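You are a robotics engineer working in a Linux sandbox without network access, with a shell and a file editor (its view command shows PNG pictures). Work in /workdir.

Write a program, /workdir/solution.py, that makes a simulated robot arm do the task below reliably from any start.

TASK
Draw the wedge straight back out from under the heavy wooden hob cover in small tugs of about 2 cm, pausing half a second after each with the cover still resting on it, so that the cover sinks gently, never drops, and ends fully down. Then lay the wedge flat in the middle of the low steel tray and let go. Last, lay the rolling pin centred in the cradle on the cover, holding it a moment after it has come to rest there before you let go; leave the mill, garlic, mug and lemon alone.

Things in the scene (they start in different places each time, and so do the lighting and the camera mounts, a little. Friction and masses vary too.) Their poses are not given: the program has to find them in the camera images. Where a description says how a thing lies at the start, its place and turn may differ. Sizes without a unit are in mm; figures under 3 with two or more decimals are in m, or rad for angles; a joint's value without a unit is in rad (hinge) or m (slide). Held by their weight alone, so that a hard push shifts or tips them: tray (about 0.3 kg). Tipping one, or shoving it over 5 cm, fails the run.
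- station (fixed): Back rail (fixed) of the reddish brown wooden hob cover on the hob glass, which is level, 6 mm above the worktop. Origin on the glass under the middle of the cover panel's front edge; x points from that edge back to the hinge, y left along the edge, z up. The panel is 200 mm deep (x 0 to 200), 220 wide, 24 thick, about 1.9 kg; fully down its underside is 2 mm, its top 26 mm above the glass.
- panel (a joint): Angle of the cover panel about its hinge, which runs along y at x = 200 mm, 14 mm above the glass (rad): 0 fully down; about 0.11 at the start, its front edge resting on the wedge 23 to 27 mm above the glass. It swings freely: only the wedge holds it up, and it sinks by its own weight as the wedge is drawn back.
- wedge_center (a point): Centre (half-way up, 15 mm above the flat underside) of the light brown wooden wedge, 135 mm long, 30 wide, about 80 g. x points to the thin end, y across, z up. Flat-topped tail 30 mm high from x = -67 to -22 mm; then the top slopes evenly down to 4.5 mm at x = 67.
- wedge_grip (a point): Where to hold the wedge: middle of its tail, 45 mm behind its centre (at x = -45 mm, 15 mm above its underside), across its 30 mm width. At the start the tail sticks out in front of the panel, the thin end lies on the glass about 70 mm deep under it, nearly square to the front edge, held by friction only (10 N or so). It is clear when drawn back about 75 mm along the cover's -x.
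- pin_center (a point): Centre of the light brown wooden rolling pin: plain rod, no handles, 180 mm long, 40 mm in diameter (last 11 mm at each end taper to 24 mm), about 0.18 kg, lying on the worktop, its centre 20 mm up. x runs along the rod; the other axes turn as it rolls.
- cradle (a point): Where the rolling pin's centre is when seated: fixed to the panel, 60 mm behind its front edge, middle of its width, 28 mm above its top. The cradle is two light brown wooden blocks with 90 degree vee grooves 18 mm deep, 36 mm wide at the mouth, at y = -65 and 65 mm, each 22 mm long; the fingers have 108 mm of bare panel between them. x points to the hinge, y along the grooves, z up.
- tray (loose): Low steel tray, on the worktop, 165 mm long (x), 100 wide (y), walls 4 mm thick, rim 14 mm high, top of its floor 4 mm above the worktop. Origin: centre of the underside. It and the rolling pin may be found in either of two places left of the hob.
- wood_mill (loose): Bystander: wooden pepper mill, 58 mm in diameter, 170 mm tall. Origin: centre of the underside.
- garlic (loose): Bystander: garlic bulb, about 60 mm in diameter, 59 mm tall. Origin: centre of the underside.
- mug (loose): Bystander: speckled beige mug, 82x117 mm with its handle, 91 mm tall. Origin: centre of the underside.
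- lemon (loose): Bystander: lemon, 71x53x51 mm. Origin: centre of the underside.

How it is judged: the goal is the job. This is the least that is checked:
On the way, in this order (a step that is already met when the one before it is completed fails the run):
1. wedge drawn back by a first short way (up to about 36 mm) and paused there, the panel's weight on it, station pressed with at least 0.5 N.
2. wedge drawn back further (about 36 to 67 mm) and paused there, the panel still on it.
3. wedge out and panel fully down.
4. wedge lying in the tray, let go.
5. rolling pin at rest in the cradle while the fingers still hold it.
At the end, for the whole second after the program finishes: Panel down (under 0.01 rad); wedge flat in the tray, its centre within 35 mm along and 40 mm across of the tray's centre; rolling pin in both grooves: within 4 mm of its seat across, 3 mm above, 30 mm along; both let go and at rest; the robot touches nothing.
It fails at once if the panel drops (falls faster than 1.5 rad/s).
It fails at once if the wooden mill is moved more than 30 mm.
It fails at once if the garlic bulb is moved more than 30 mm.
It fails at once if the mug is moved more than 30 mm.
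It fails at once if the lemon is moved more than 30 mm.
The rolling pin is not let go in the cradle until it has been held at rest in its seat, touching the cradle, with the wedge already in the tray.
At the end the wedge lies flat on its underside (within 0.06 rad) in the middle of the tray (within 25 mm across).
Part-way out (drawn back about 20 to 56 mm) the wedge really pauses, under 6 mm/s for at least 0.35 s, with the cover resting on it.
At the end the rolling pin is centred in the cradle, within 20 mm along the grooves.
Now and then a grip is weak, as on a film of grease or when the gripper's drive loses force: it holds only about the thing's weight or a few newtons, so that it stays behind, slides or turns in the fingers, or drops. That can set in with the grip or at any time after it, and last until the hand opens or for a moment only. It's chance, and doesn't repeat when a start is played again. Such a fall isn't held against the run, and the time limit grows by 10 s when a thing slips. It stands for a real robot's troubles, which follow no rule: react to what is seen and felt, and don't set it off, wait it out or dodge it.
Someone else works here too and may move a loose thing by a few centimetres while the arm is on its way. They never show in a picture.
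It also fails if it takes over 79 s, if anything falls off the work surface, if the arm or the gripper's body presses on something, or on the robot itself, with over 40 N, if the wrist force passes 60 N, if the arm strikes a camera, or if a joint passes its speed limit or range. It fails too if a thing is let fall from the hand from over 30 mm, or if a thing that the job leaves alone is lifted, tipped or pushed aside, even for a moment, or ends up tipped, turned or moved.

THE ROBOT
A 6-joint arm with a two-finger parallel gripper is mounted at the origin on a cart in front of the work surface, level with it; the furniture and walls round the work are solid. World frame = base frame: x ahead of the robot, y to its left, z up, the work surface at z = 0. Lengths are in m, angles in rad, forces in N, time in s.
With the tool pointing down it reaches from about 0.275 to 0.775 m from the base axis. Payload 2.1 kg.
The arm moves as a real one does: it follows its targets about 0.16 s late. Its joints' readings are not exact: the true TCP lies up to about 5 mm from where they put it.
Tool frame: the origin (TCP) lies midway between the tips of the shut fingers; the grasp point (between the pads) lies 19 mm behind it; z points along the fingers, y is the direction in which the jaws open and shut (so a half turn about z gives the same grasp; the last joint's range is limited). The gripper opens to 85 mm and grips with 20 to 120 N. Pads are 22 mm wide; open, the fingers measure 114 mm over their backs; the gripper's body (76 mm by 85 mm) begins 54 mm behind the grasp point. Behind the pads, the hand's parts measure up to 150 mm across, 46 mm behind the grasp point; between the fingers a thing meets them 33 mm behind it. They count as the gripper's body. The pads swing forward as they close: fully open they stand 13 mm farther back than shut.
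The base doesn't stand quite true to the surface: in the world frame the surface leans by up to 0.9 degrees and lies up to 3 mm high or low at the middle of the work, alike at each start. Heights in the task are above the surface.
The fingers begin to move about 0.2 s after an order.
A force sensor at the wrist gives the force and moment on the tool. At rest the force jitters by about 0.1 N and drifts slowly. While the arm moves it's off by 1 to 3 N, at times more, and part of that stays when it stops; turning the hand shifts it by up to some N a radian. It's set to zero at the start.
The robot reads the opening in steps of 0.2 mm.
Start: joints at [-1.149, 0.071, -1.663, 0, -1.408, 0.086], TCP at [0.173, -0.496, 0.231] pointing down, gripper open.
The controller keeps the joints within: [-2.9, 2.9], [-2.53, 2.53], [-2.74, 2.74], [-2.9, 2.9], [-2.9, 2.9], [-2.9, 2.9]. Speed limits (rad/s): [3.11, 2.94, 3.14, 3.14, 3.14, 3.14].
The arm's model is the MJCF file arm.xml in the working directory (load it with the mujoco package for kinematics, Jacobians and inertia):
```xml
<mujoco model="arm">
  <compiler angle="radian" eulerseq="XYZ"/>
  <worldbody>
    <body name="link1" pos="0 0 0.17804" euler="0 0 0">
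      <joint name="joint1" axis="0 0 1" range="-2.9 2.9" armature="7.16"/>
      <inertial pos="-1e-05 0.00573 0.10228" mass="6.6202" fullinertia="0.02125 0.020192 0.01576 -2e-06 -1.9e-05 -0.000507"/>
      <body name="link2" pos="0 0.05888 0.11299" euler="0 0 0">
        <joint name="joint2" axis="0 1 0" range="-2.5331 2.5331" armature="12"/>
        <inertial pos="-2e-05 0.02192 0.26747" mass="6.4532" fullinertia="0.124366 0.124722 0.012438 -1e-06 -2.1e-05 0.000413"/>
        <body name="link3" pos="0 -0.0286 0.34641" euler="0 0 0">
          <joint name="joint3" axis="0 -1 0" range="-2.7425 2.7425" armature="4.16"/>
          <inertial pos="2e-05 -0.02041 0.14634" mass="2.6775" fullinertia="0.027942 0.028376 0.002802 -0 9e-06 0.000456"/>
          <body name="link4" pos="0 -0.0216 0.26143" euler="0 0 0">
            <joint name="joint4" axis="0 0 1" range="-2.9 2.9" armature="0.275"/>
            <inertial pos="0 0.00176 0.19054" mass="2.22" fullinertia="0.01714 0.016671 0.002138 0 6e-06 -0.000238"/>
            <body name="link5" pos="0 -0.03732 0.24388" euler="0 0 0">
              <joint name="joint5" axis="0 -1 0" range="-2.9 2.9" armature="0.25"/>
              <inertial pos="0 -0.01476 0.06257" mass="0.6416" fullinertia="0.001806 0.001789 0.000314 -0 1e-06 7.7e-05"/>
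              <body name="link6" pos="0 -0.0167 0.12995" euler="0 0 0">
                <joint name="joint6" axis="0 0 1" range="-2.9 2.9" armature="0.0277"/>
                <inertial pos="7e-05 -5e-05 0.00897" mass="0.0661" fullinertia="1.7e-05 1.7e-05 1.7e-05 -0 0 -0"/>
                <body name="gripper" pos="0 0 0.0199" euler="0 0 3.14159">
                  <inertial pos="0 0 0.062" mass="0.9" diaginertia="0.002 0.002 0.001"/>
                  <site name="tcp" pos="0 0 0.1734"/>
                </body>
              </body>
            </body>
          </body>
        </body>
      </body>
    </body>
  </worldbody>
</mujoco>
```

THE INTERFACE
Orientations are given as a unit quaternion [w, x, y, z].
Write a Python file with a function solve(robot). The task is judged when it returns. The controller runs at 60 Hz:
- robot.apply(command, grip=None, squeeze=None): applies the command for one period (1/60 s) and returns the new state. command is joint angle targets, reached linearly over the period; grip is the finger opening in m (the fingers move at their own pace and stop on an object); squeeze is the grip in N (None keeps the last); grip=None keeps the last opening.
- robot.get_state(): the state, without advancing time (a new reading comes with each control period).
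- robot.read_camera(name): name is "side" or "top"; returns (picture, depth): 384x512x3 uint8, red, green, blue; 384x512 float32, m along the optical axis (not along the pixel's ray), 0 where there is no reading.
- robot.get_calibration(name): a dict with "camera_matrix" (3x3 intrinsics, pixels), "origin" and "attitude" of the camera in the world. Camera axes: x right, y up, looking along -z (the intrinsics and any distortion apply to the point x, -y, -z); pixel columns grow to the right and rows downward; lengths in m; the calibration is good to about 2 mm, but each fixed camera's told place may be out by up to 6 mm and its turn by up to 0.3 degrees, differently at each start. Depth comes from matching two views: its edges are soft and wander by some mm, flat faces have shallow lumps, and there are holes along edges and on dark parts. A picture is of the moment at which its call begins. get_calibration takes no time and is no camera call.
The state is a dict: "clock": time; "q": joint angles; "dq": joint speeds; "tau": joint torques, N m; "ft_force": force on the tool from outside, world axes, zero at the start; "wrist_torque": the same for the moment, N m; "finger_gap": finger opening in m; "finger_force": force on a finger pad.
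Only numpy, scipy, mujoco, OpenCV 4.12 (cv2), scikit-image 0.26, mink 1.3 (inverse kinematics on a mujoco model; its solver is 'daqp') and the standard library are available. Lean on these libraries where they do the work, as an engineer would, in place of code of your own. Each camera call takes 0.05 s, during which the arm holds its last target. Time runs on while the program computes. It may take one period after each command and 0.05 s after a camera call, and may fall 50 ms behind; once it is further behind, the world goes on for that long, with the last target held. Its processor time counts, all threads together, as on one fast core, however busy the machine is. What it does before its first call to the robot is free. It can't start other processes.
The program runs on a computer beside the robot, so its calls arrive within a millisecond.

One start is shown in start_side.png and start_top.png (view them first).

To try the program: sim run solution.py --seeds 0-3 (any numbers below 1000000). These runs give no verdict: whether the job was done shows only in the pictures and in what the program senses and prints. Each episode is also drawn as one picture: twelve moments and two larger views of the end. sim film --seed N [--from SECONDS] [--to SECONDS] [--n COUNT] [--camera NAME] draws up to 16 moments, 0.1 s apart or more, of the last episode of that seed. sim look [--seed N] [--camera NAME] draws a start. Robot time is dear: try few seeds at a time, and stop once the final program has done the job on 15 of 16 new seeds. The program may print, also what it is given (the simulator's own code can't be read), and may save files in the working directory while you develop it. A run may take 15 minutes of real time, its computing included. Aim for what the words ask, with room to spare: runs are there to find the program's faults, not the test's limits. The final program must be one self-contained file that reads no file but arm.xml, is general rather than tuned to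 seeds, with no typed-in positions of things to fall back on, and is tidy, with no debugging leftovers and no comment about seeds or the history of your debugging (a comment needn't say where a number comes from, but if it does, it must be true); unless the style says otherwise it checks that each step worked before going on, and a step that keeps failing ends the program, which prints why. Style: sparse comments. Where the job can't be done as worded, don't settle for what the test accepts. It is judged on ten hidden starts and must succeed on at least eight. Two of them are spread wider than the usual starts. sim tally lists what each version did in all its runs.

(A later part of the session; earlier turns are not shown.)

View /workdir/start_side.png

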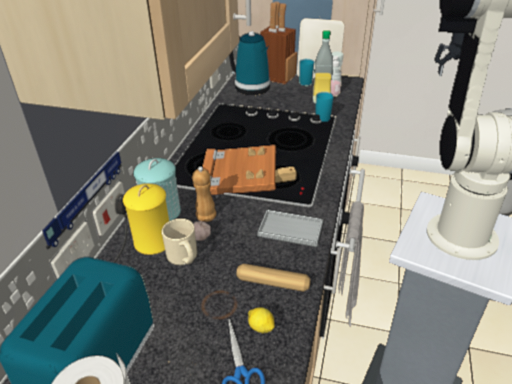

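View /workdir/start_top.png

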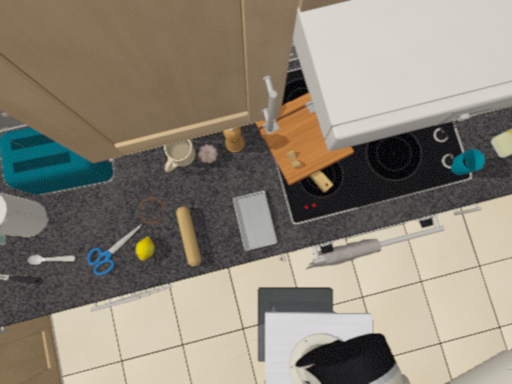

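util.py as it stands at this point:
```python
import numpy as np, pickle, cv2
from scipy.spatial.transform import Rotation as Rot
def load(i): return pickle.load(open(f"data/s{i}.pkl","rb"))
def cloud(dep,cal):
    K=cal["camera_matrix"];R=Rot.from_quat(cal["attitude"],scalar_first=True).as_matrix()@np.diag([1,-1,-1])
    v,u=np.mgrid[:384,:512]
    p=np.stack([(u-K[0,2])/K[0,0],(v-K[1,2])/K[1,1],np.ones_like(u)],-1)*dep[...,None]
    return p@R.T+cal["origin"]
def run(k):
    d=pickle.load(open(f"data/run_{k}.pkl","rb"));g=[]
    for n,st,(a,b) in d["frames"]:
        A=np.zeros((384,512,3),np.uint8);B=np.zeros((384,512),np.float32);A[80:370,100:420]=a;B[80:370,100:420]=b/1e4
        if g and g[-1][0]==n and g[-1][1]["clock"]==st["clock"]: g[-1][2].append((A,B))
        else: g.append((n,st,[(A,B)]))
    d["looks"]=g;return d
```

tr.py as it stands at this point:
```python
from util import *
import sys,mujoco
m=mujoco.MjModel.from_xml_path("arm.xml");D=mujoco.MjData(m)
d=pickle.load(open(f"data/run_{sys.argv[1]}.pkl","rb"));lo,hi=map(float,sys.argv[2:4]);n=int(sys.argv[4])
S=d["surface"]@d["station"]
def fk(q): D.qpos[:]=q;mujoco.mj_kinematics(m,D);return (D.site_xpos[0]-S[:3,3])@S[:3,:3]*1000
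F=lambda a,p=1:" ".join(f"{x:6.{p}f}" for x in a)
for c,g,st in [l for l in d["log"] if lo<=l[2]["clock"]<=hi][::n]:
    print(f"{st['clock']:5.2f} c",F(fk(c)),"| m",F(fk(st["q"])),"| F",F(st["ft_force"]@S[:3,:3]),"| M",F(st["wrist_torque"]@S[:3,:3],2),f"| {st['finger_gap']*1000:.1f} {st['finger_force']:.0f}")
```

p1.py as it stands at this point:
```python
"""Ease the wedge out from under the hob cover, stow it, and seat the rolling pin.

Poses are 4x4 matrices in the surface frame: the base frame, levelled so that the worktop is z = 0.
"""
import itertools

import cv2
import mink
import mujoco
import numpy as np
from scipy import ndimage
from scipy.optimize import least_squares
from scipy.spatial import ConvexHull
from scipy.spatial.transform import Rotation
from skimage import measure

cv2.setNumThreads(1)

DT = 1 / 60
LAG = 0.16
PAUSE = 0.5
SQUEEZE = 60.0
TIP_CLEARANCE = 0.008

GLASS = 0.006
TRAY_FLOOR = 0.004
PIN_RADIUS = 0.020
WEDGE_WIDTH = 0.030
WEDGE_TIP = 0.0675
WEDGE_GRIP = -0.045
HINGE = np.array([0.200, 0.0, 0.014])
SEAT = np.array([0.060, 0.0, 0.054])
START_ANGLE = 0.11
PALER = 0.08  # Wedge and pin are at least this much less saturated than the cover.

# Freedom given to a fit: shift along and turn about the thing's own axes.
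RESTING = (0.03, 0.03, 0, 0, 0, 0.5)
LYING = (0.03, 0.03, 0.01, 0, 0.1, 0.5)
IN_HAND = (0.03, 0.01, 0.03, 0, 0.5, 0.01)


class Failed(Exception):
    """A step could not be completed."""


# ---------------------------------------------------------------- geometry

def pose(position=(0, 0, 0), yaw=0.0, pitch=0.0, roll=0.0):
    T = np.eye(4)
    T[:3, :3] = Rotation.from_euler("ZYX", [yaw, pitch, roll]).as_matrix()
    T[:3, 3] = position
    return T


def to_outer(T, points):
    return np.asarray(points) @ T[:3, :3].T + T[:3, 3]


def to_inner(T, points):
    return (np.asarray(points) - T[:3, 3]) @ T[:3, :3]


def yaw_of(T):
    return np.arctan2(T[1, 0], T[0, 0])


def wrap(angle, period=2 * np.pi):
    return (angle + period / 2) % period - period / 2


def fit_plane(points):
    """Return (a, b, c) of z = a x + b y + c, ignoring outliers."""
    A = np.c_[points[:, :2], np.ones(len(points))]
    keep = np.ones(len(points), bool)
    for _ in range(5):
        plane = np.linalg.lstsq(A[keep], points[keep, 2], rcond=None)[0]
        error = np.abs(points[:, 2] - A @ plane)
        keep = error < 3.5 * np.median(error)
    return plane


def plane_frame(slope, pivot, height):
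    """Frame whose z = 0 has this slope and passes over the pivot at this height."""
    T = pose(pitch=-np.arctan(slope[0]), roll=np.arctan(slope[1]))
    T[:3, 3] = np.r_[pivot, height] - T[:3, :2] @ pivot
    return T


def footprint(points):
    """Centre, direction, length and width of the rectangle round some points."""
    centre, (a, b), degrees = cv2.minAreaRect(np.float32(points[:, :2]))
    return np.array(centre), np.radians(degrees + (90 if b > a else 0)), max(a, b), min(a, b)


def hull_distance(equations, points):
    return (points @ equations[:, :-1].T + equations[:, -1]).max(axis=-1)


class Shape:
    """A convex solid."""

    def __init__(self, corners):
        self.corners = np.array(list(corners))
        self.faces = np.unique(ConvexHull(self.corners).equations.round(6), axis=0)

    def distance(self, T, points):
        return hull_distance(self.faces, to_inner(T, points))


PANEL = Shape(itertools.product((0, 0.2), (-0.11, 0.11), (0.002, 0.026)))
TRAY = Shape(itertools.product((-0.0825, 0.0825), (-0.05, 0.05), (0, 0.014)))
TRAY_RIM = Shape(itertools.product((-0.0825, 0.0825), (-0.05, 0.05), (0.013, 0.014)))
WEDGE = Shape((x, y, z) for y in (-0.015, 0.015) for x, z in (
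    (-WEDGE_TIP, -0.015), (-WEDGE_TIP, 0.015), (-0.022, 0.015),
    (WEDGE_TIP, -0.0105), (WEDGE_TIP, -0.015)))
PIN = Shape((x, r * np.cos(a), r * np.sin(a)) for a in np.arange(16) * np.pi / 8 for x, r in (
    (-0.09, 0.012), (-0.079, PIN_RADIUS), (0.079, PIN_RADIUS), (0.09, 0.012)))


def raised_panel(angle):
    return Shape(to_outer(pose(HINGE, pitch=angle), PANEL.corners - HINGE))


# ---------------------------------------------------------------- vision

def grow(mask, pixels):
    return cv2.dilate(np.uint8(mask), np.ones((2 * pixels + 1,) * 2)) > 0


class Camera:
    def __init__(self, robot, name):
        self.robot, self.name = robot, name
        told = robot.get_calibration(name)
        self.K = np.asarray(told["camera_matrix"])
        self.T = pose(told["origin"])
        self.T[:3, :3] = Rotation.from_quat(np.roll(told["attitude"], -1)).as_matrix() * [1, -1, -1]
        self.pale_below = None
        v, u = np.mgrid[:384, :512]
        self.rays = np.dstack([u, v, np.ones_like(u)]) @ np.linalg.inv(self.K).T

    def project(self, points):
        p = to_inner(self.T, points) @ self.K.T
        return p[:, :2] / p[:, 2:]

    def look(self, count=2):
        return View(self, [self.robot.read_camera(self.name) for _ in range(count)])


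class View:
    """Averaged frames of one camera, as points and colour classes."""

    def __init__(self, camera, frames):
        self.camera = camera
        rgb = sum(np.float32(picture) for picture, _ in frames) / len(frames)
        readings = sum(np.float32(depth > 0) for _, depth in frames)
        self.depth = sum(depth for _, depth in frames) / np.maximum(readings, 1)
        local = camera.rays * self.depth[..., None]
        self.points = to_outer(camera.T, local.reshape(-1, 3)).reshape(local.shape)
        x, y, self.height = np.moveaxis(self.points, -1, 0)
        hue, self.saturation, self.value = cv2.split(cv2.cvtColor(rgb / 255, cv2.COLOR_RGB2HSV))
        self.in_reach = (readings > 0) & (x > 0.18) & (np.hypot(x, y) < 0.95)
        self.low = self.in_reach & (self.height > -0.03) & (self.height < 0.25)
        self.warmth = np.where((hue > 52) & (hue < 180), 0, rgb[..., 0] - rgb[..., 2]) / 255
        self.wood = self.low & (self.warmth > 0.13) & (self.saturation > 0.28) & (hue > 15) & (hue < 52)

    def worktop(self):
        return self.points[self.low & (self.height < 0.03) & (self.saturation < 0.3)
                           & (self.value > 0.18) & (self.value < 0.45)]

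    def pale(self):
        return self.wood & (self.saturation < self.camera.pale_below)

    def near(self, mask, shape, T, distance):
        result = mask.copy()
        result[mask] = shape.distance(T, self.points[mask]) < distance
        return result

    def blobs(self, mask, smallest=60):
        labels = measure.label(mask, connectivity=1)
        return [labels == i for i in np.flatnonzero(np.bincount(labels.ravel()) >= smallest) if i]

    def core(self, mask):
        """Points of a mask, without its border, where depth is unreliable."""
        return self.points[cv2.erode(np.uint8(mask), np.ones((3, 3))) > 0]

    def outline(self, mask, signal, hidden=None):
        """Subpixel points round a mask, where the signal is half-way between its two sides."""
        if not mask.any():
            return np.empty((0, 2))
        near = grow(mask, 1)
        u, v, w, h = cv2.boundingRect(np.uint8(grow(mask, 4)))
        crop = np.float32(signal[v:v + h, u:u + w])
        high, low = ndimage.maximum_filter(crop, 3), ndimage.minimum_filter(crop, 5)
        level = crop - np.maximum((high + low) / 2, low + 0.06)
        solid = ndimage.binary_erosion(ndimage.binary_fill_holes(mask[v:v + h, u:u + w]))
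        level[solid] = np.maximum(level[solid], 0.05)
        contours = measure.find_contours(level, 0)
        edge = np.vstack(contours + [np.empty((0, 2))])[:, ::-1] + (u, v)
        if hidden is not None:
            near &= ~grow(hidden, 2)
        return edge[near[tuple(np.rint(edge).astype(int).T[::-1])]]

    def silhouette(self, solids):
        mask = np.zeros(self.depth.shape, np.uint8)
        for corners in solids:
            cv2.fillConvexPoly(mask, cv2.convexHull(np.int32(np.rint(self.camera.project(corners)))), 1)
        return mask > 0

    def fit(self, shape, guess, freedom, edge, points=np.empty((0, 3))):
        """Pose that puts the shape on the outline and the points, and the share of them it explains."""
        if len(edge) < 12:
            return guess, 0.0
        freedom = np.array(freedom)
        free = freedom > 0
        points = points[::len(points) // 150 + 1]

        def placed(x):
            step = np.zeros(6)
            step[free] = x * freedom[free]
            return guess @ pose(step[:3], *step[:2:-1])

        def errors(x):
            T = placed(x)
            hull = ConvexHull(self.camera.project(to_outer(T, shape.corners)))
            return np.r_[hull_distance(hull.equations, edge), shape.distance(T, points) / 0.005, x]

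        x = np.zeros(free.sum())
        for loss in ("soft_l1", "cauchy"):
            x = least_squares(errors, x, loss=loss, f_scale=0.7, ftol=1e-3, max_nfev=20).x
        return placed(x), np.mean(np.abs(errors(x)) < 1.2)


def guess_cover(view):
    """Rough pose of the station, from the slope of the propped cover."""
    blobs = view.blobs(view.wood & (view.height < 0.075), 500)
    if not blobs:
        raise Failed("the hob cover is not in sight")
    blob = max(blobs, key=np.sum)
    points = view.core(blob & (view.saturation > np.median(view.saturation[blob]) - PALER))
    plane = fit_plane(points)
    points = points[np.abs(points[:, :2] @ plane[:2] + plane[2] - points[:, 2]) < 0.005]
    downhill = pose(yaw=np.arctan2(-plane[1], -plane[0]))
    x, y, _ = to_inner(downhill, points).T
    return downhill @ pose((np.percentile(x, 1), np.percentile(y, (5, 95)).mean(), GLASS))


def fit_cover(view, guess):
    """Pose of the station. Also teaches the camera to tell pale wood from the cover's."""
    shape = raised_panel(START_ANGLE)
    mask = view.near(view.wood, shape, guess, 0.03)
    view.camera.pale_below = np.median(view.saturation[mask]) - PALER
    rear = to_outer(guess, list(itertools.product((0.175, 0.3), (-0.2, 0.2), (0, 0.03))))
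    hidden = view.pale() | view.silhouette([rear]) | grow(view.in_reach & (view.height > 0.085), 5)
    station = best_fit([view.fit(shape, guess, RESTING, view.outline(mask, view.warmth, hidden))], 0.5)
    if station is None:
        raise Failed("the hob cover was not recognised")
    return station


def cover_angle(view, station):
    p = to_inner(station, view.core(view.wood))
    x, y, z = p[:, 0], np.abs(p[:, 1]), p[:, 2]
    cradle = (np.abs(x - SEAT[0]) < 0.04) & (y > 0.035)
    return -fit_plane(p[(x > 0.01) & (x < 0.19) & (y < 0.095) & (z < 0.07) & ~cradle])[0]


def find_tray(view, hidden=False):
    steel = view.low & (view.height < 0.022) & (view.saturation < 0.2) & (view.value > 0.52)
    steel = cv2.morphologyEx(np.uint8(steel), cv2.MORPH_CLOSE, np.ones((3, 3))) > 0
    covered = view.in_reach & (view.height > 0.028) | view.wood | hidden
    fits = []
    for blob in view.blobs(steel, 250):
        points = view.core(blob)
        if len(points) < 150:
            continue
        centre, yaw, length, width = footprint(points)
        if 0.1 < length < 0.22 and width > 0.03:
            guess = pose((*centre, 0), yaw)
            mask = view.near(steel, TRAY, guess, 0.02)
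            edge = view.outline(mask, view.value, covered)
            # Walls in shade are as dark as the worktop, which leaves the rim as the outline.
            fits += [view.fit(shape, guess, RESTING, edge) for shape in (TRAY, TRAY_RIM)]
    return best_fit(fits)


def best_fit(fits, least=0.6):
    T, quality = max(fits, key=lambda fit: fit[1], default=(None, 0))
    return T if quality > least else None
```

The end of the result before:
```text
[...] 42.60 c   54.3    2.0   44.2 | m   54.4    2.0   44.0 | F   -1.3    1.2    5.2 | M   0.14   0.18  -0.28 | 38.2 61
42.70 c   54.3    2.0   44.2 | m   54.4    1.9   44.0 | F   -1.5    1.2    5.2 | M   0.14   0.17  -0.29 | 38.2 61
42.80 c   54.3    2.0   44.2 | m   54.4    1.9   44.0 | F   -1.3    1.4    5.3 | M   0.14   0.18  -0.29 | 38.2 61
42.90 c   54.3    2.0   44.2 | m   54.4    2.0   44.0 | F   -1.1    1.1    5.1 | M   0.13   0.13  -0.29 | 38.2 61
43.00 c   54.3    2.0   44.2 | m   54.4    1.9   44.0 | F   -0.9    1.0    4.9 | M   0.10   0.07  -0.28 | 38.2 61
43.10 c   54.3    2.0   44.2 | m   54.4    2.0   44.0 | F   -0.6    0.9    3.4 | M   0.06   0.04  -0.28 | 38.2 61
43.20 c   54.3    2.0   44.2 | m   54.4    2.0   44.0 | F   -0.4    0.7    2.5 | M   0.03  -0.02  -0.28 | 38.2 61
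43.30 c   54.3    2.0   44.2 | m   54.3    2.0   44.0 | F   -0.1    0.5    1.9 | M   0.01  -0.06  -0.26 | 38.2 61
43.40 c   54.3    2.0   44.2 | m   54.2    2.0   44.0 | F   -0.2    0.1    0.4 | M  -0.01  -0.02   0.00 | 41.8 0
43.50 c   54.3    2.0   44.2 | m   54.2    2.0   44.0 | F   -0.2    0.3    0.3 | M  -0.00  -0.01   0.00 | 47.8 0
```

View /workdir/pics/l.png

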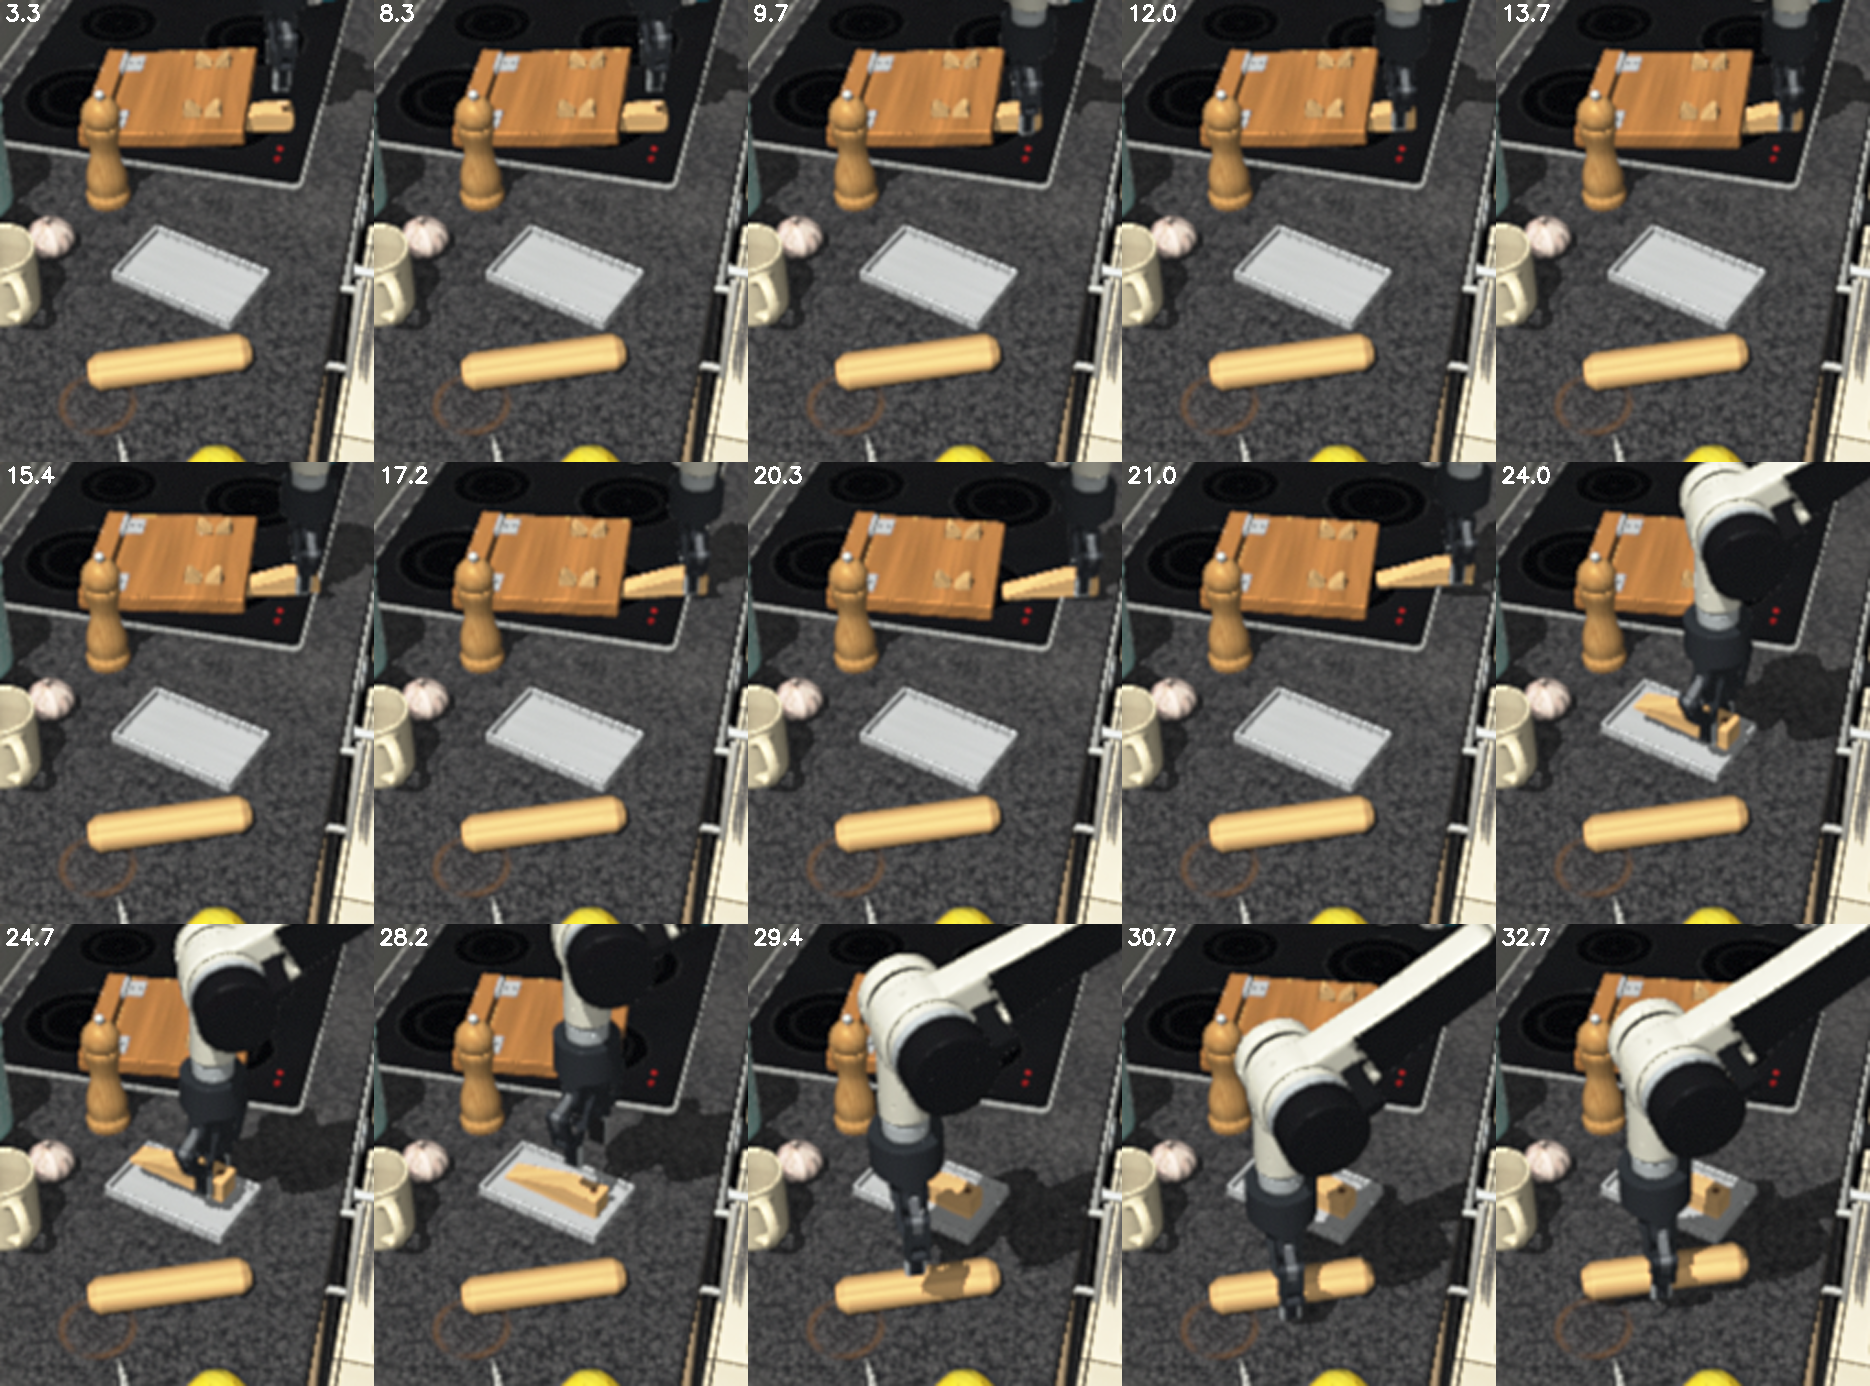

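```bash
cd /workdir; python - <<'E'
from util import *
d=run(53906)
for c,g,st in d["log"][::25][:22]: print(st["clock"],np.round(st["q"],2),np.round(st["ft_force"],1))
print(max(d["log"],key=lambda l:np.linalg.norm(l[2]["ft_force"]))[2]["clock"])
E
python tr.py 5621 7.5 10 6;python tr.py 5621 22.5 25.5 8; python tr.py 5621 28.5 31 6
```

```text
0.6667 [-1.15  0.07 -1.66  0.   -1.41  0.09] [ 0.  -0.  -0.1]
1.0833 [-1.13  0.07 -1.67 -0.01 -1.41  0.13] [-0.2 -1.   0. ]
1.5 [-0.99 -0.04 -1.82 -0.01 -1.37  0.46] [ 0.1 -1.1 -0.5]
1.9167 [-0.63 -0.14 -2.   -0.   -1.29  1.19] [-1.2 -0.9  1.2]
2.3333 [-0.23 -0.04 -2.    0.   -1.19  1.99] [ 0.4  0.5 -0.6]
2.75 [-0.02  0.13 -1.9   0.01 -1.13  2.46] [ 0.   0.7 -0.7]
3.1667 [ 0.01  0.17 -1.86  0.01 -1.12  2.56] [-0.1 -0.2  0. ]
3.6833 [ 0.02  0.17 -1.86  0.01 -1.12  2.55] [-0.3 -0.6  0.2]
4.1 [ 0.02  0.18 -1.86  0.01 -1.11  2.44] [-0.1 -0.4  0.1]
4.5167 [ 0.02  0.19 -1.87  0.01 -1.1   2.09] [-0.7 -0.1  0.9]
4.9333 [ 0.02  0.21 -1.87  0.01 -1.07  1.52] [-0.4 -0.2 -0.1]
5.35 [ 0.02  0.23 -1.88  0.01 -1.04  0.83] [-1.3 -2.4  1.3]
5.7667 [-0.01  0.23 -1.88  0.03 -1.04  0.96] [0.5 0.5 0.7]
6.1833 [ 0.02  0.21 -1.88  0.01 -1.07  1.03] [-0.3  0.4 -0.7]
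6.6 [ 0.02  0.17 -1.86  0.01 -1.12  1.01] [-0.2 -0.4 -0.2]
7.0167 [ 0.02  0.17 -1.86  0.01 -1.12  0.68] [ 0.4  0.  -0.1]
7.4333 [ 0.02  0.17 -1.86  0.01 -1.12  0.03] [-0.  -0.4  0.2]
7.85 [ 0.02  0.17 -1.86  0.01 -1.12 -0.47] [-0.5 -0.3 -0.2]
8.2667 [ 0.02  0.17 -1.86  0.01 -1.12 -0.58] [-0.2  0.3 -0.1]
8.7833 [ 0.02  0.18 -1.86  0.01 -1.11 -0.58] [-0.  -0.   0.4]
9.2 [ 0.02  0.25 -1.89  0.01 -1.02 -0.58] [ 0.3  0.4 -0.8]
9.6167 [ 0.02  0.28 -1.9   0.01 -0.97 -0.58] [-0.2  0.1  0.1]
5.4333
 7.50 c  -43.6  -16.9    8.0 | m  -43.6  -16.9    8.0 | F   -0.3    0.0   -0.1 | M   0.00  -0.01   0.00 | 51.9 0
 7.60 c  -43.6  -16.9    8.0 | m  -43.6  -16.9    8.0 | F   -0.4    0.0   -0.0 | M  -0.00  -0.00  -0.01 | 46.9 0
 7.70 c  -43.6  -16.9    8.0 | m  -43.6  -16.9    8.0 | F   -0.4    0.0   -0.1 | M  -0.00  -0.01   0.00 | 42.0 0
 7.80 c  -43.6  -16.9    8.0 | m  -43.6  -16.9    8.0 | F   -0.4   -0.1   -0.2 | M  -0.00  -0.01   0.00 | 36.9 0
 7.90 c  -43.6  -16.9    8.0 | m  -43.7  -16.8    7.9 | F   -2.4    2.0    1.2 | M   0.35   0.35   0.00 | 32.0 1
 8.00 c  -43.6  -16.9    8.0 | m  -43.8  -16.9    8.1 | F   -3.0    4.0   14.7 | M   0.85   0.51   0.14 | 29.0 58
 8.10 c  -43.6  -16.9    8.0 | m  -43.8  -16.9    8.1 | F   -3.2    3.6   14.0 | M   0.80   0.55   0.13 | 29.0 58
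 8.20 c  -43.6  -16.9    8.0 | m  -43.8  -16.9    8.1 | F   -3.1    3.7   14.1 | M   0.80   0.54   0.14 | 29.0 58
 8.30 c  -43.6  -16.9    8.0 | m  -43.8  -16.9    8.1 | F   -3.2    3.7   14.2 | M   0.79   0.54   0.13 | 29.0 58
 8.40 c  -43.6  -16.9    8.1 | m  -43.8  -16.9    8.1 | F   -3.2    3.7   14.1 | M   0.80   0.54   0.12 | 29.0 58
 8.50 c  -43.6  -16.9    8.3 | m  -43.8  -16.9    8.1 | F   -3.0    3.5   13.9 | M   0.76   0.50   0.13 | 29.0 58
 8.60 c  -43.6  -16.9    8.5 | m  -43.8  -16.9    8.1 | F   -2.5    3.2   13.5 | M   0.71   0.40   0.12 | 29.0 58
 8.70 c  -43.6  -16.9    8.6 | m  -43.8  -16.9    8.1 | F   -2.0    2.6   10.0 | M   0.58   0.31   0.13 | 28.8 58
 8.80 c  -43.6  -16.9    8.7 | m  -43.8  -16.9    8.1 | F   -1.5    2.2    8.1 | M   0.48   0.23   0.13 | 28.8 58
 8.90 c  -43.6  -16.9    8.8 | m  -43.8  -16.8    8.1 | F   -1.1    1.8    6.5 | M   0.41   0.14   0.11 | 28.8 59
 9.00 c  -43.6  -16.9    8.8 | m  -43.8  -16.8    8.1 | F   -0.7    1.4    5.6 | M   0.36   0.10   0.12 | 28.8 59
 9.10 c  -43.6  -16.9    8.9 | m  -43.8  -16.9    8.1 | F   -0.6    1.4    5.0 | M   0.34   0.08   0.11 | 28.8 59
 9.20 c  -43.6  -16.9    8.9 | m  -43.8  -16.9    8.1 | F   -0.5    1.2    4.3 | M   0.30   0.04   0.11 | 28.8 59
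 9.40 c  -43.7  -16.9    8.8 | m  -43.9  -16.8    8.2 | F    0.4    0.4   -3.0 | M   0.12  -0.15   0.05 | 28.8 59
 9.50 c  -44.4  -16.9    8.7 | m  -43.9  -16.8    8.2 | F    0.4    0.3   -6.0 | M   0.13  -0.11   0.00 | 28.8 59
 9.60 c  -46.2  -16.9    8.5 | m  -44.4  -16.8    8.2 | F    0.1    0.3   -5.4 | M   0.10  -0.09  -0.00 | 28.8 59
 9.70 c  -49.2  -16.9    8.3 | m  -46.0  -16.7    8.2 | F   -0.0    0.3   -5.4 | M   0.12  -0.10   0.00 | 28.8 59
 9.80 c  -52.9  -16.9    8.1 | m  -48.3  -16.8    8.2 | F    0.2    0.5   -5.1 | M   0.12  -0.08   0.00 | 28.8 59
 9.90 c  -56.5  -16.9    7.9 | m  -51.5  -16.9    8.1 | F    0.2    0.2   -4.7 | M   0.14  -0.08  -0.00 | 28.8 60
10.00 c  -59.7  -16.9    7.7 | m  -55.0  -17.0    8.1 | F    0.3    0.3   -4.5 | M   0.16  -0.07  -0.00 | 28.8 60
22.50 c   -7.4  355.6   14.0 | m   -7.9  355.5   13.6 | F   -0.1    0.1   -0.8 | M   0.00  -0.00  -0.01 | 28.8 60
22.63 c   -7.4  355.6   13.3 | m   -7.5  355.6   13.8 | F   -0.1    0.1   -0.7 | M   0.02   0.00   0.00 | 28.8 60
22.77 c   -7.4  355.6   12.3 | m   -7.2  355.7   13.7 | F   -0.0    0.1   -0.8 | M   0.01   0.01   0.00 | 28.8 60
22.90 c   -7.4  355.6   11.2 | m   -7.1  355.7   13.0 | F   -0.1    0.2   -0.7 | M   0.01   0.00  -0.00 | 28.8 60
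23.03 c   -7.4  355.6   10.1 | m   -7.3  355.7   11.6 | F    0.1   -0.1   -0.7 | M   0.01   0.01   0.00 | 28.8 60
23.17 c   -7.4  355.6    9.1 | m   -7.4  355.6   10.3 | F    0.0    0.1   -0.8 | M   0.01  -0.00   0.01 | 28.8 60
23.30 c   -7.4  355.6    8.0 | m   -7.4  355.6    9.2 | F    0.3   -0.0   -0.9 | M   0.01  -0.00   0.00 | 28.8 60
23.43 c   -7.4  355.6    6.9 | m   -7.4  355.6    8.1 | F    0.1   -0.1   -0.9 | M   0.01  -0.00  -0.00 | 28.8 60
23.57 c   -7.4  355.6    7.5 | m   -7.4  355.6    7.4 | F   -2.5   -0.0   17.7 | M   0.14   0.42   0.01 | 28.8 62
23.70 c   -7.4  355.6    7.5 | m   -7.4  355.6    7.4 | F   -2.6   -0.3   13.5 | M   0.04   0.46   0.01 | 28.8 62
23.83 c   -7.4  355.6    7.5 | m   -7.4  355.6    7.4 | F   -2.5   -0.3   12.9 | M   0.04   0.45   0.00 | 28.8 62
23.97 c   -7.4  355.6    7.5 | m   -7.4  355.6    7.4 | F   -2.5   -0.4   12.9 | M   0.04   0.44   0.00 | 28.8 62
24.10 c   -7.4  355.6    7.5 | m   -7.4  355.6    7.3 | F    0.0    0.2    0.1 | M   0.02  -0.02   0.00 | 31.3 0
24.23 c   -7.4  355.6    7.5 | m   -7.5  355.6    7.3 | F   -0.0    0.2   -0.2 | M   0.01  -0.01  -0.00 | 39.3 0
24.37 c   -7.4  355.6    8.7 | m   -7.5  355.6    7.3 | F   -0.0    0.2   -0.2 | M   0.01  -0.01  -0.01 | 46.0 0
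24.50 c   -7.5  355.6   27.2 | m   -8.6  355.4    8.8 | F   -0.1    0.2   -0.8 | M   0.00  -0.01  -0.00 | 46.0 0
24.63 c   -7.5  355.6   60.5 | m   -9.5  355.4   25.5 | F   -0.1   -0.1   -1.0 | M   0.00  -0.00   0.00 | 46.0 0
24.77 c   -7.4  355.6   81.9 | m   -7.7  356.1   56.6 | F    0.1   -0.5    0.2 | M   0.00  -0.01  -0.00 | 46.0 0
24.90 c   -7.4  355.6   84.0 | m   -6.3  356.7   79.0 | F    0.2    0.1    1.1 | M   0.01  -0.02   0.00 | 46.0 0
25.03 c   -7.4  355.6   84.0 | m   -7.4  356.2   83.1 | F    0.2    0.2   -0.1 | M   0.00  -0.01   0.01 | 46.0 0
25.27 c   -6.3  358.0   83.8 | m   -7.8  355.8   83.5 | F    0.1    0.2   -0.3 | M   0.00  -0.01   0.00 | 46.0 0
25.40 c    3.3  378.2   81.7 | m   -5.8  358.6   83.8 | F   -0.3   -0.7    0.2 | M  -0.06   0.02   0.00 | 51.9 0
28.50 c   59.7  496.4    2.0 | m   59.8  496.5    2.1 | F   -2.5   -0.7   11.8 | M  -0.18   0.48   0.02 | 39.1 31
28.60 c   59.7  496.4    2.0 | m   59.8  496.5    2.3 | F   -3.5   -1.1   14.5 | M  -0.24   0.64   0.02 | 38.4 58
28.70 c   59.7  496.4    2.0 | m   59.8  496.5    2.3 | F   -3.5   -1.1   14.4 | M  -0.24   0.62   0.02 | 38.4 58
28.80 c   59.7  496.4    2.0 | m   59.8  496.5    2.3 | F   -3.5   -1.1   14.4 | M  -0.24   0.63   0.02 | 38.4 58
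28.90 c   59.7  496.4    2.0 | m   59.8  496.5    2.3 | F   -3.4   -1.1   14.4 | M  -0.24   0.63   0.02 | 38.4 58
29.00 c   59.7  496.4    6.6 | m   59.8  496.5    2.3 | F   -2.4   -0.8   13.0 | M  -0.18   0.44   0.02 | 38.4 59
29.10 c   59.7  496.4   19.4 | m   58.9  496.1    3.6 | F    0.1    0.0   -3.3 | M   0.02  -0.01  -0.00 | 38.2 60
29.20 c   59.7  496.4   24.0 | m   57.9  495.8   11.8 | F   -0.7   -0.1   -3.0 | M   0.00   0.01   0.00 | 38.2 60
29.30 c   59.7  496.4   24.0 | m   59.9  496.9   21.5 | F    0.0    0.2   -0.8 | M   0.02  -0.03   0.00 | 38.2 60
29.40 c   59.7  496.4   24.0 | m   60.1  497.0   24.2 | F    0.1    0.2   -1.7 | M   0.00  -0.01  -0.00 | 38.2 60
29.60 c   59.7  496.4   24.5 | m   59.6  496.7   24.1 | F    0.1    0.1   -2.3 | M  -0.00  -0.01   0.00 | 38.2 60
29.70 c   59.7  496.4   34.2 | m   59.2  496.6   24.2 | F    0.3    0.1   -2.9 | M   0.01  -0.02  -0.00 | 38.2 60
29.80 c   59.7  496.4   55.9 | m   58.1  495.9   29.0 | F   -0.1    0.3   -4.2 | M   0.01  -0.00  -0.00 | 38.2 60
29.90 c   59.7  496.4   78.7 | m   58.4  496.0   45.7 | F    0.3   -1.1   -3.0 | M   0.00  -0.00  -0.00 | 38.2 60
30.00 c   59.7  496.4   90.7 | m   59.8  496.6   68.4 | F   -0.3    0.0   -1.5 | M   0.01  -0.02   0.01 | 38.2 60
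30.10 c   59.7  496.4   91.9 | m   60.9  497.1   85.6 | F    0.2    0.3   -0.7 | M   0.01  -0.02   0.01 | 38.2 60
30.20 c   59.4  495.1   91.9 | m   60.5  496.9   91.1 | F   -0.2    0.1   -1.7 | M   0.02  -0.02   0.00 | 38.2 60
30.30 c   58.2  490.0   91.9 | m   59.7  495.8   91.2 | F   -0.1    0.3   -2.3 | M   0.03  -0.02  -0.00 | 38.2 60
30.40 c   55.7  479.3   91.9 | m   58.4  492.0   90.8 | F   -0.3    0.5   -1.9 | M   0.06  -0.03  -0.00 | 38.2 60
30.50 c   51.7  461.9   91.9 | m   56.1  483.3   90.8 | F   -0.1    1.0   -3.0 | M   0.07  -0.02   0.00 | 38.2 60
30.60 c   46.0  437.6   91.9 | m   52.9  468.7   91.2 | F   -0.3    0.6   -1.7 | M   0.07  -0.03   0.01 | 38.2 60
30.70 c   38.8  406.6   91.9 | m   48.2  447.4   91.6 | F    0.6    1.3   -1.5 | M   0.08  -0.03   0.00 | 38.2 60
30.80 c   30.2  369.9   91.9 | m   41.9  419.5   91.9 | F    0.1    1.2   -1.7 | M   0.07  -0.03  -0.00 | 38.2 60
30.90 c   20.6  328.6   91.9 | m   34.2  385.6   92.1 | F    0.4    0.3   -2.4 | M   0.06  -0.02   0.00 | 38.2 60
31.00 c   10.2  284.2   91.9 | m   25.4  346.5   92.4 | F    0.9    0.7   -2.1 | M   0.05  -0.02   0.00 | 38.2 60
```

```bash
cd /workdir; python - <<'E'
s=open('p1.py').read()+open('p2.py').read()
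def cut(a,b,new):
    global s
    i=s.index(a);j=s.index(b,i);s=s[:i]+new+s[j:]
def rep(a,b):
    global s
    assert s.count(a)==1,a
    s=s.replace(a,b)
cut("TRAY = Shape","WEDGE = Shape","")
rep("TRAY_FLOOR = 0.004\n","TRAY_FLOOR = 0.004\nTRAY_RIM = 0.014\nTRAY_HALF = np.array([0.0825, 0.05])\n")
cut("def find_tray","def best_fit",'''def track_tray(view, guess, hidden=False):
    """Search near the guess for the tray's rim. Brightness ratios let it be found in the arm's shadow."""
    level = np.log(view.value + 0.02)
    level[grow((view.height > 0.03) & (view.depth > 0) | view.wood | hidden, 1)] = np.nan
    eye = to_inner(guess, view.camera.T[:3, 3])
    inside, outside = [], []
    for normal in np.array([(1, 0), (0, 1), (-1, 0), (0, -1)]):
        foot = 0.0 if eye[:2] @ normal > TRAY_HALF @ np.abs(normal) else TRAY_RIM
        for along in np.linspace(-0.85, 0.85, 12):
            rim = TRAY_HALF * (normal + along * normal[::-1])
            inside += [(*(rim - 0.002 * normal), TRAY_RIM), (*(rim - 0.009 * normal), TRAY_RIM - 0.7 * foot)]
            outside += [(*(rim + 0.003 * normal), foot), (*(rim + 0.007 * normal), foot)]
    probes = np.array(inside + outside)

    for reach, turn, steps, turns in ((0.06, 0.36, 25, 13), (0.006, 0.06, 13, 9)):
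        shifts = np.array(list(itertools.product(*[np.linspace(-reach, reach, steps)] * 2, [0])))
        fits = []
        for yaw in np.linspace(-turn, turn, turns):
            T = guess @ pose(yaw=yaw)
            pixels = view.camera.project((to_outer(T, probes) + shifts[:, None]).reshape(-1, 3))
            seen = cv2.remap(level, np.float32(pixels).reshape(len(shifts), -1, 2), None, cv2.INTER_LINEAR)
            contrast = np.clip(np.subtract(*np.hsplit(seen, 2)), -0.3, 0.7)
            score = np.nansum(contrast, axis=1) / (np.isfinite(contrast).sum(axis=1) + 15)
            fits.append((pose(shifts[score.argmax()]) @ T, score.max()))
        guess = max(fits, key=lambda fit: fit[1])[0]
    return best_fit(fits, 0.3)


def find_tray(view):
    steel = view.low & (view.height < 0.022) & (view.saturation < 0.2) & (view.value > 0.52)
    for blob in view.blobs(grow(steel, 1), 600):
        centre, yaw, length, width = footprint(view.points[blob & steel])
        if abs(length - 2 * TRAY_HALF[0]) < 0.04 and abs(width - 2 * TRAY_HALF[1]) < 0.03:
            return track_tray(view, pose((*centre, 0), yaw))
    return None


''')
rep('''    for blob in view.blobs(grow(steel, 1), 600):
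        centre, yaw, length, width = footprint(view.points[blob & steel])''','''    solid = ndimage.binary_opening(ndimage.binary_closing(steel), np.ones((9, 9)))
    for blob in view.blobs(solid, 600):
        centre, yaw, length, width = footprint(view.points[blob & steel])''')
rep('''        self.wood = self.low''','''        self.glow = np.where(self.warmth > 0, (rgb[..., 0] / 255) ** 2 - (rgb[..., 2] / 255) ** 2, 0)
        self.wood = self.low''')
open('solution.py','w').write(s)
E
cat > off.py <<'E'
from util import *
import solution as S
from solution import *
np.set_printoptions(suppress=True,precision=1,linewidth=200)
class Fake:
    def __init__(s,d): s.d=d
    def get_calibration(s,n): return s.d["cal"][n]
    def get_state(s): return s.d["log"][0][2]
def replay(k):
    d=run(k);j=Job(Fake(d));j.station=d["station"];j.arm.set_surface(d["surface"])
    for c in(j.side,j.top): c.T,c.pale_below=d["cams"][c.name]
    for n,st,f in d["looks"]:
        j.arm.state=st;v=View(getattr(j,n),f);yield j,n,st["clock"],v,v.silhouette(j.arm.solids())
f=lambda T:None if T is None else np.r_[T[:3,3]*1000,np.degrees(yaw_of(T)),np.degrees(-np.arcsin(T[2,0]))]
E
cat > t2.py <<'E'
from off import *
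import time
ob=S.best_fit;q=[0]
def bf(fits,*a): q[0]=max([x[1] for x in fits],default=0);return ob(fits,*a)
S.best_fit=bf
for k in (86797,53906,5621):
    tr=None
    for j,n,t,v,h in replay(k):
        if n=="top" and tr is None: tr=find_tray(v);W=fit_wedge_tail(v,j.station);print("top",f(tr),q);H=None
        elif tr is not None and n=="side":
            t0=time.time();r=track_tray(v,tr@pose((.02,-.025,0),.15),h);print(k,t,f(r),round(q[0],2),round(time.time()-t0,2),end=" ")
            here=j.arm.where()
            if t<20.5 and here[2]<.02 or t<4:
                if H is None and t>4: H=here
                g=pose((here-H)[:3])@W if t>4 else W
                for sig in (v.warmth,v.glow):
                    v.warmth=sig;w=fit_wedge_tail(v,j.station,g,h);print(None if w is None else f(np.linalg.inv(g)@w)[[0,1,3]],round(q[0],2),end=" ")
            print()
E
python t2.py
```

```text
top [348.7 432.3   0.  175.2  -0. ] [np.float64(0.9940119760479041)]
86797 0.0 [351.9 430.9   0.  175.2  -0. ] 0.59 0.05 [ 2.4 -1.5 -0.2] 0.99 [ 4. -2. -1.] 0.99 
86797 3.35 [351.9 430.9   0.  175.2  -0. ] 0.59 0.05 [ 2.  -0.7 -0.6] 1.0 [ 3.9 -0.4  0.5] 1.0 
86797 7.1333 [351.9 430.9   0.  175.2  -0. ] 0.59 0.05 None 0.0 None 0.0 
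86797 9.4333 [351.9 430.9   0.  175.2  -0. ] 0.59 0.04 None 0.0 None 0.0 
86797 11.1667 [351.9 430.9   0.  175.2  -0. ] 0.59 0.05 [ 3.7  0.4 -1. ] 1.0 [-0.  0. -2.] 1.0 
86797 12.9 [351.9 430.9   0.  175.2  -0. ] 0.58 0.04 [ 1.3 -0.4 -2.5] 0.99 [-3.3 -0.3 -2.7] 1.0 
86797 14.6333 [351.9 430.9   0.  175.2  -0. ] 0.59 0.04 [ 6.8  0.8 -1.6] 0.99 [ 1.8  0.6 -2.2] 0.99 
86797 17.8 [351.9 430.9   0.  175.2  -0. ] 0.59 0.05 [ 6.   0.5 -1.9] 0.99 [ 1.8  0.3 -2.8] 0.99 
86797 18.4333 [351.9 430.9   0.  175.2  -0. ] 0.58 0.05 
86797 22.2 [351.9 431.9   0.  175.2  -0. ] 0.55 0.05 
86797 22.8167 [351.9 432.9   0.  175.2  -0. ] 0.53 0.05 
86797 26.2667 [351.9 431.9   0.  175.2  -0. ] 0.56 0.05 
86797 27.5667 [351.9 431.9   0.  176.   -0. ] 0.57 0.05 
86797 28.8167 [351.9 431.9   0.  176.   -0. ] 0.58 0.05 
86797 30.5667 [351.9 432.9   0.  175.2  -0. ] 0.54 0.05 
86797 31.8667 [350.9 431.9   0.  176.   -0. ] 0.57 0.05 
86797 32.5833 [351.9 431.9   0.  175.2  -0. ] 0.58 0.05 
86797 33.8333 [351.9 431.9   0.  176.   -0. ] 0.58 0.05 
86797 35.8167 [351.9 431.9   0.  176.   -0. ] 0.58 0.04 
86797 38.0 [351.9 430.9   0.  175.2  -0. ] 0.58 0.05 
86797 39.45 [351.9 430.9   0.  175.2  -0. ] 0.58 0.05 
86797 47.95 [351.9 430.9   0.  175.2  -0. ] 0.58 0.04 
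top [464.4 304.2   0.  177.5  -0. ] [np.float64(0.9814814814814815)]
53906 0.0 [465.5 302.1   0.  178.3  -0. ] 0.59 0.05 [ 1.8 -2.7 -2.5] 0.96 [ 4.1 -3.7 -3.7] 0.96 
53906 3.2667 [465.5 302.1   0.  178.3  -0. ] 0.59 0.04 [ 2.2 -2.7 -4.1] 0.95 [ 4.8 -3.3 -3.6] 0.95 
53906 8.3167 [465.5 302.1   0.  178.3  -0. ] 0.59 0.05 
53906 9.6667 [465.5 302.1   0.  178.3  -0. ] 0.59 0.04 None 0.0 None 0.0 
53906 11.9667 [465.5 302.1   0.  178.3  -0. ] 0.59 0.05 None 0.0 None 0.0 
53906 13.7 [465.5 302.1   0.  178.3  -0. ] 0.59 0.04 [ 4.5 -2.8 -1.1] 0.97 [ 3.  -3.5 -1.2] 0.97 
53906 15.4333 [465.5 302.1   0.  178.3  -0. ] 0.59 0.05 [ 4.3 -2.3 -3.4] 0.96 [ 1.7 -3.2 -3.6] 0.96 
53906 17.1667 [465.5 302.1   0.  178.3  -0. ] 0.59 0.05 [ 4.3 -3.  -0.8] 0.97 [ 2.  -3.5 -1. ] 0.97 
53906 20.3333 [465.5 302.1   0.  178.3  -0. ] 0.59 0.05 [ 6.4 -2.8 -0.5] 0.95 [ 3.6 -3.3 -1.4] 0.96 
53906 20.9667 [465.5 302.1   0.  178.3  -0. ] 0.59 0.05 
53906 24.0167 [482.5 297.1   0.  177.5  -0. ] 0.52 0.04 
53906 24.7 [481.5 294.1   0.  178.3  -0. ] 0.56 0.05 
53906 28.2333 [482.5 293.1   0.  178.3  -0. ] 0.56 0.05 
53906 29.4167 [481.5 294.1   0.  178.3  -0. ] 0.45 0.04 
53906 30.6833 [481.5 293.1   0.  179.2  -0. ] 0.45 0.05 
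53906 32.6667 [475.5 289.1   0.  175.8  -0. ] 0.42 0.04 
53906 35.6 [482.5 293.1   0.  178.3  -0. ] 0.57 0.05 
53906 37.05 [481.5 292.1   0.  178.3  -0. ] 0.57 0.05 
53906 45.2167 [482.5 293.1   0.  178.3  -0. ] 0.57 0.04 
top [433.4 260.9   0.  177.2  -0. ] [np.float64(1.0)]
5621 0.0 [436.7 258.8   0.  178.1  -0. ] 0.55 0.05 [3.2 0.3 0.1] 0.95 [ 5.2 -0.7 -1.7] 0.95 
5621 3.15 [436.7 258.8   0.  178.1  -0. ] 0.55 0.05 [ 3.  -1.8 -3.3] 1.0 [ 5.  -1.8 -2.8] 1.0 
5621 6.9333 [436.7 258.8   0.  178.1  -0. ] 0.55 0.04 None 0.0 None 0.0 
5621 9.2333 [436.7 258.8   0.  178.1  -0. ] 0.55 0.04 None 0.0 None 0.0 
5621 10.95 [436.7 258.8   0.  178.1  -0. ] 0.55 0.05 [ 4.5 -2.7 -0.7] 0.96 [ 1.9 -2.2  0.6] 1.0 
5621 12.6667 [436.7 258.8   0.  178.1  -0. ] 0.55 0.04 [ 4.7 -1.6  0.7] 0.99 [ 0.3 -1.6  0.7] 0.99 
5621 14.3833 [436.7 258.8   0.  178.1  -0. ] 0.55 0.05 [ 8.8 -0.1 -0.8] 1.0 [ 3.3 -0.7 -1.8] 1.0 
5621 17.55 [436.7 258.8   0.  178.1  -0. ] 0.55 0.04 [ 8.  -0.8 -1. ] 1.0 [ 3.7 -1.  -0.8] 1.0 
5621 18.1833 [436.7 258.8   0.  178.1  -0. ] 0.55 0.05 
5621 21.2667 [423.7 282.8   0.  178.1  -0. ] 0.53 0.04 
5621 21.8667 [423.7 282.8   0.  178.1  -0. ] 0.52 0.05 
5621 25.05 [423.7 282.8   0.  178.1  -0. ] 0.53 0.05 
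5621 26.2 [423.7 280.8   0.  178.9  -0. ] 0.47 0.05 
5621 27.4667 [423.7 280.8   0.  178.9  -0. ] 0.44 0.05 
5621 29.45 [423.7 275.8   0.  173.8  -0. ] 0.45 0.05 
5621 32.3333 [423.7 279.8   0.  178.1  -0. ] 0.54 0.05 
5621 33.7833 [423.7 279.8   0.  178.1  -0. ] 0.54 0.05 
5621 43.0667 [424.7 279.8   0.  178.1  -0. ] 0.54 0.05
```

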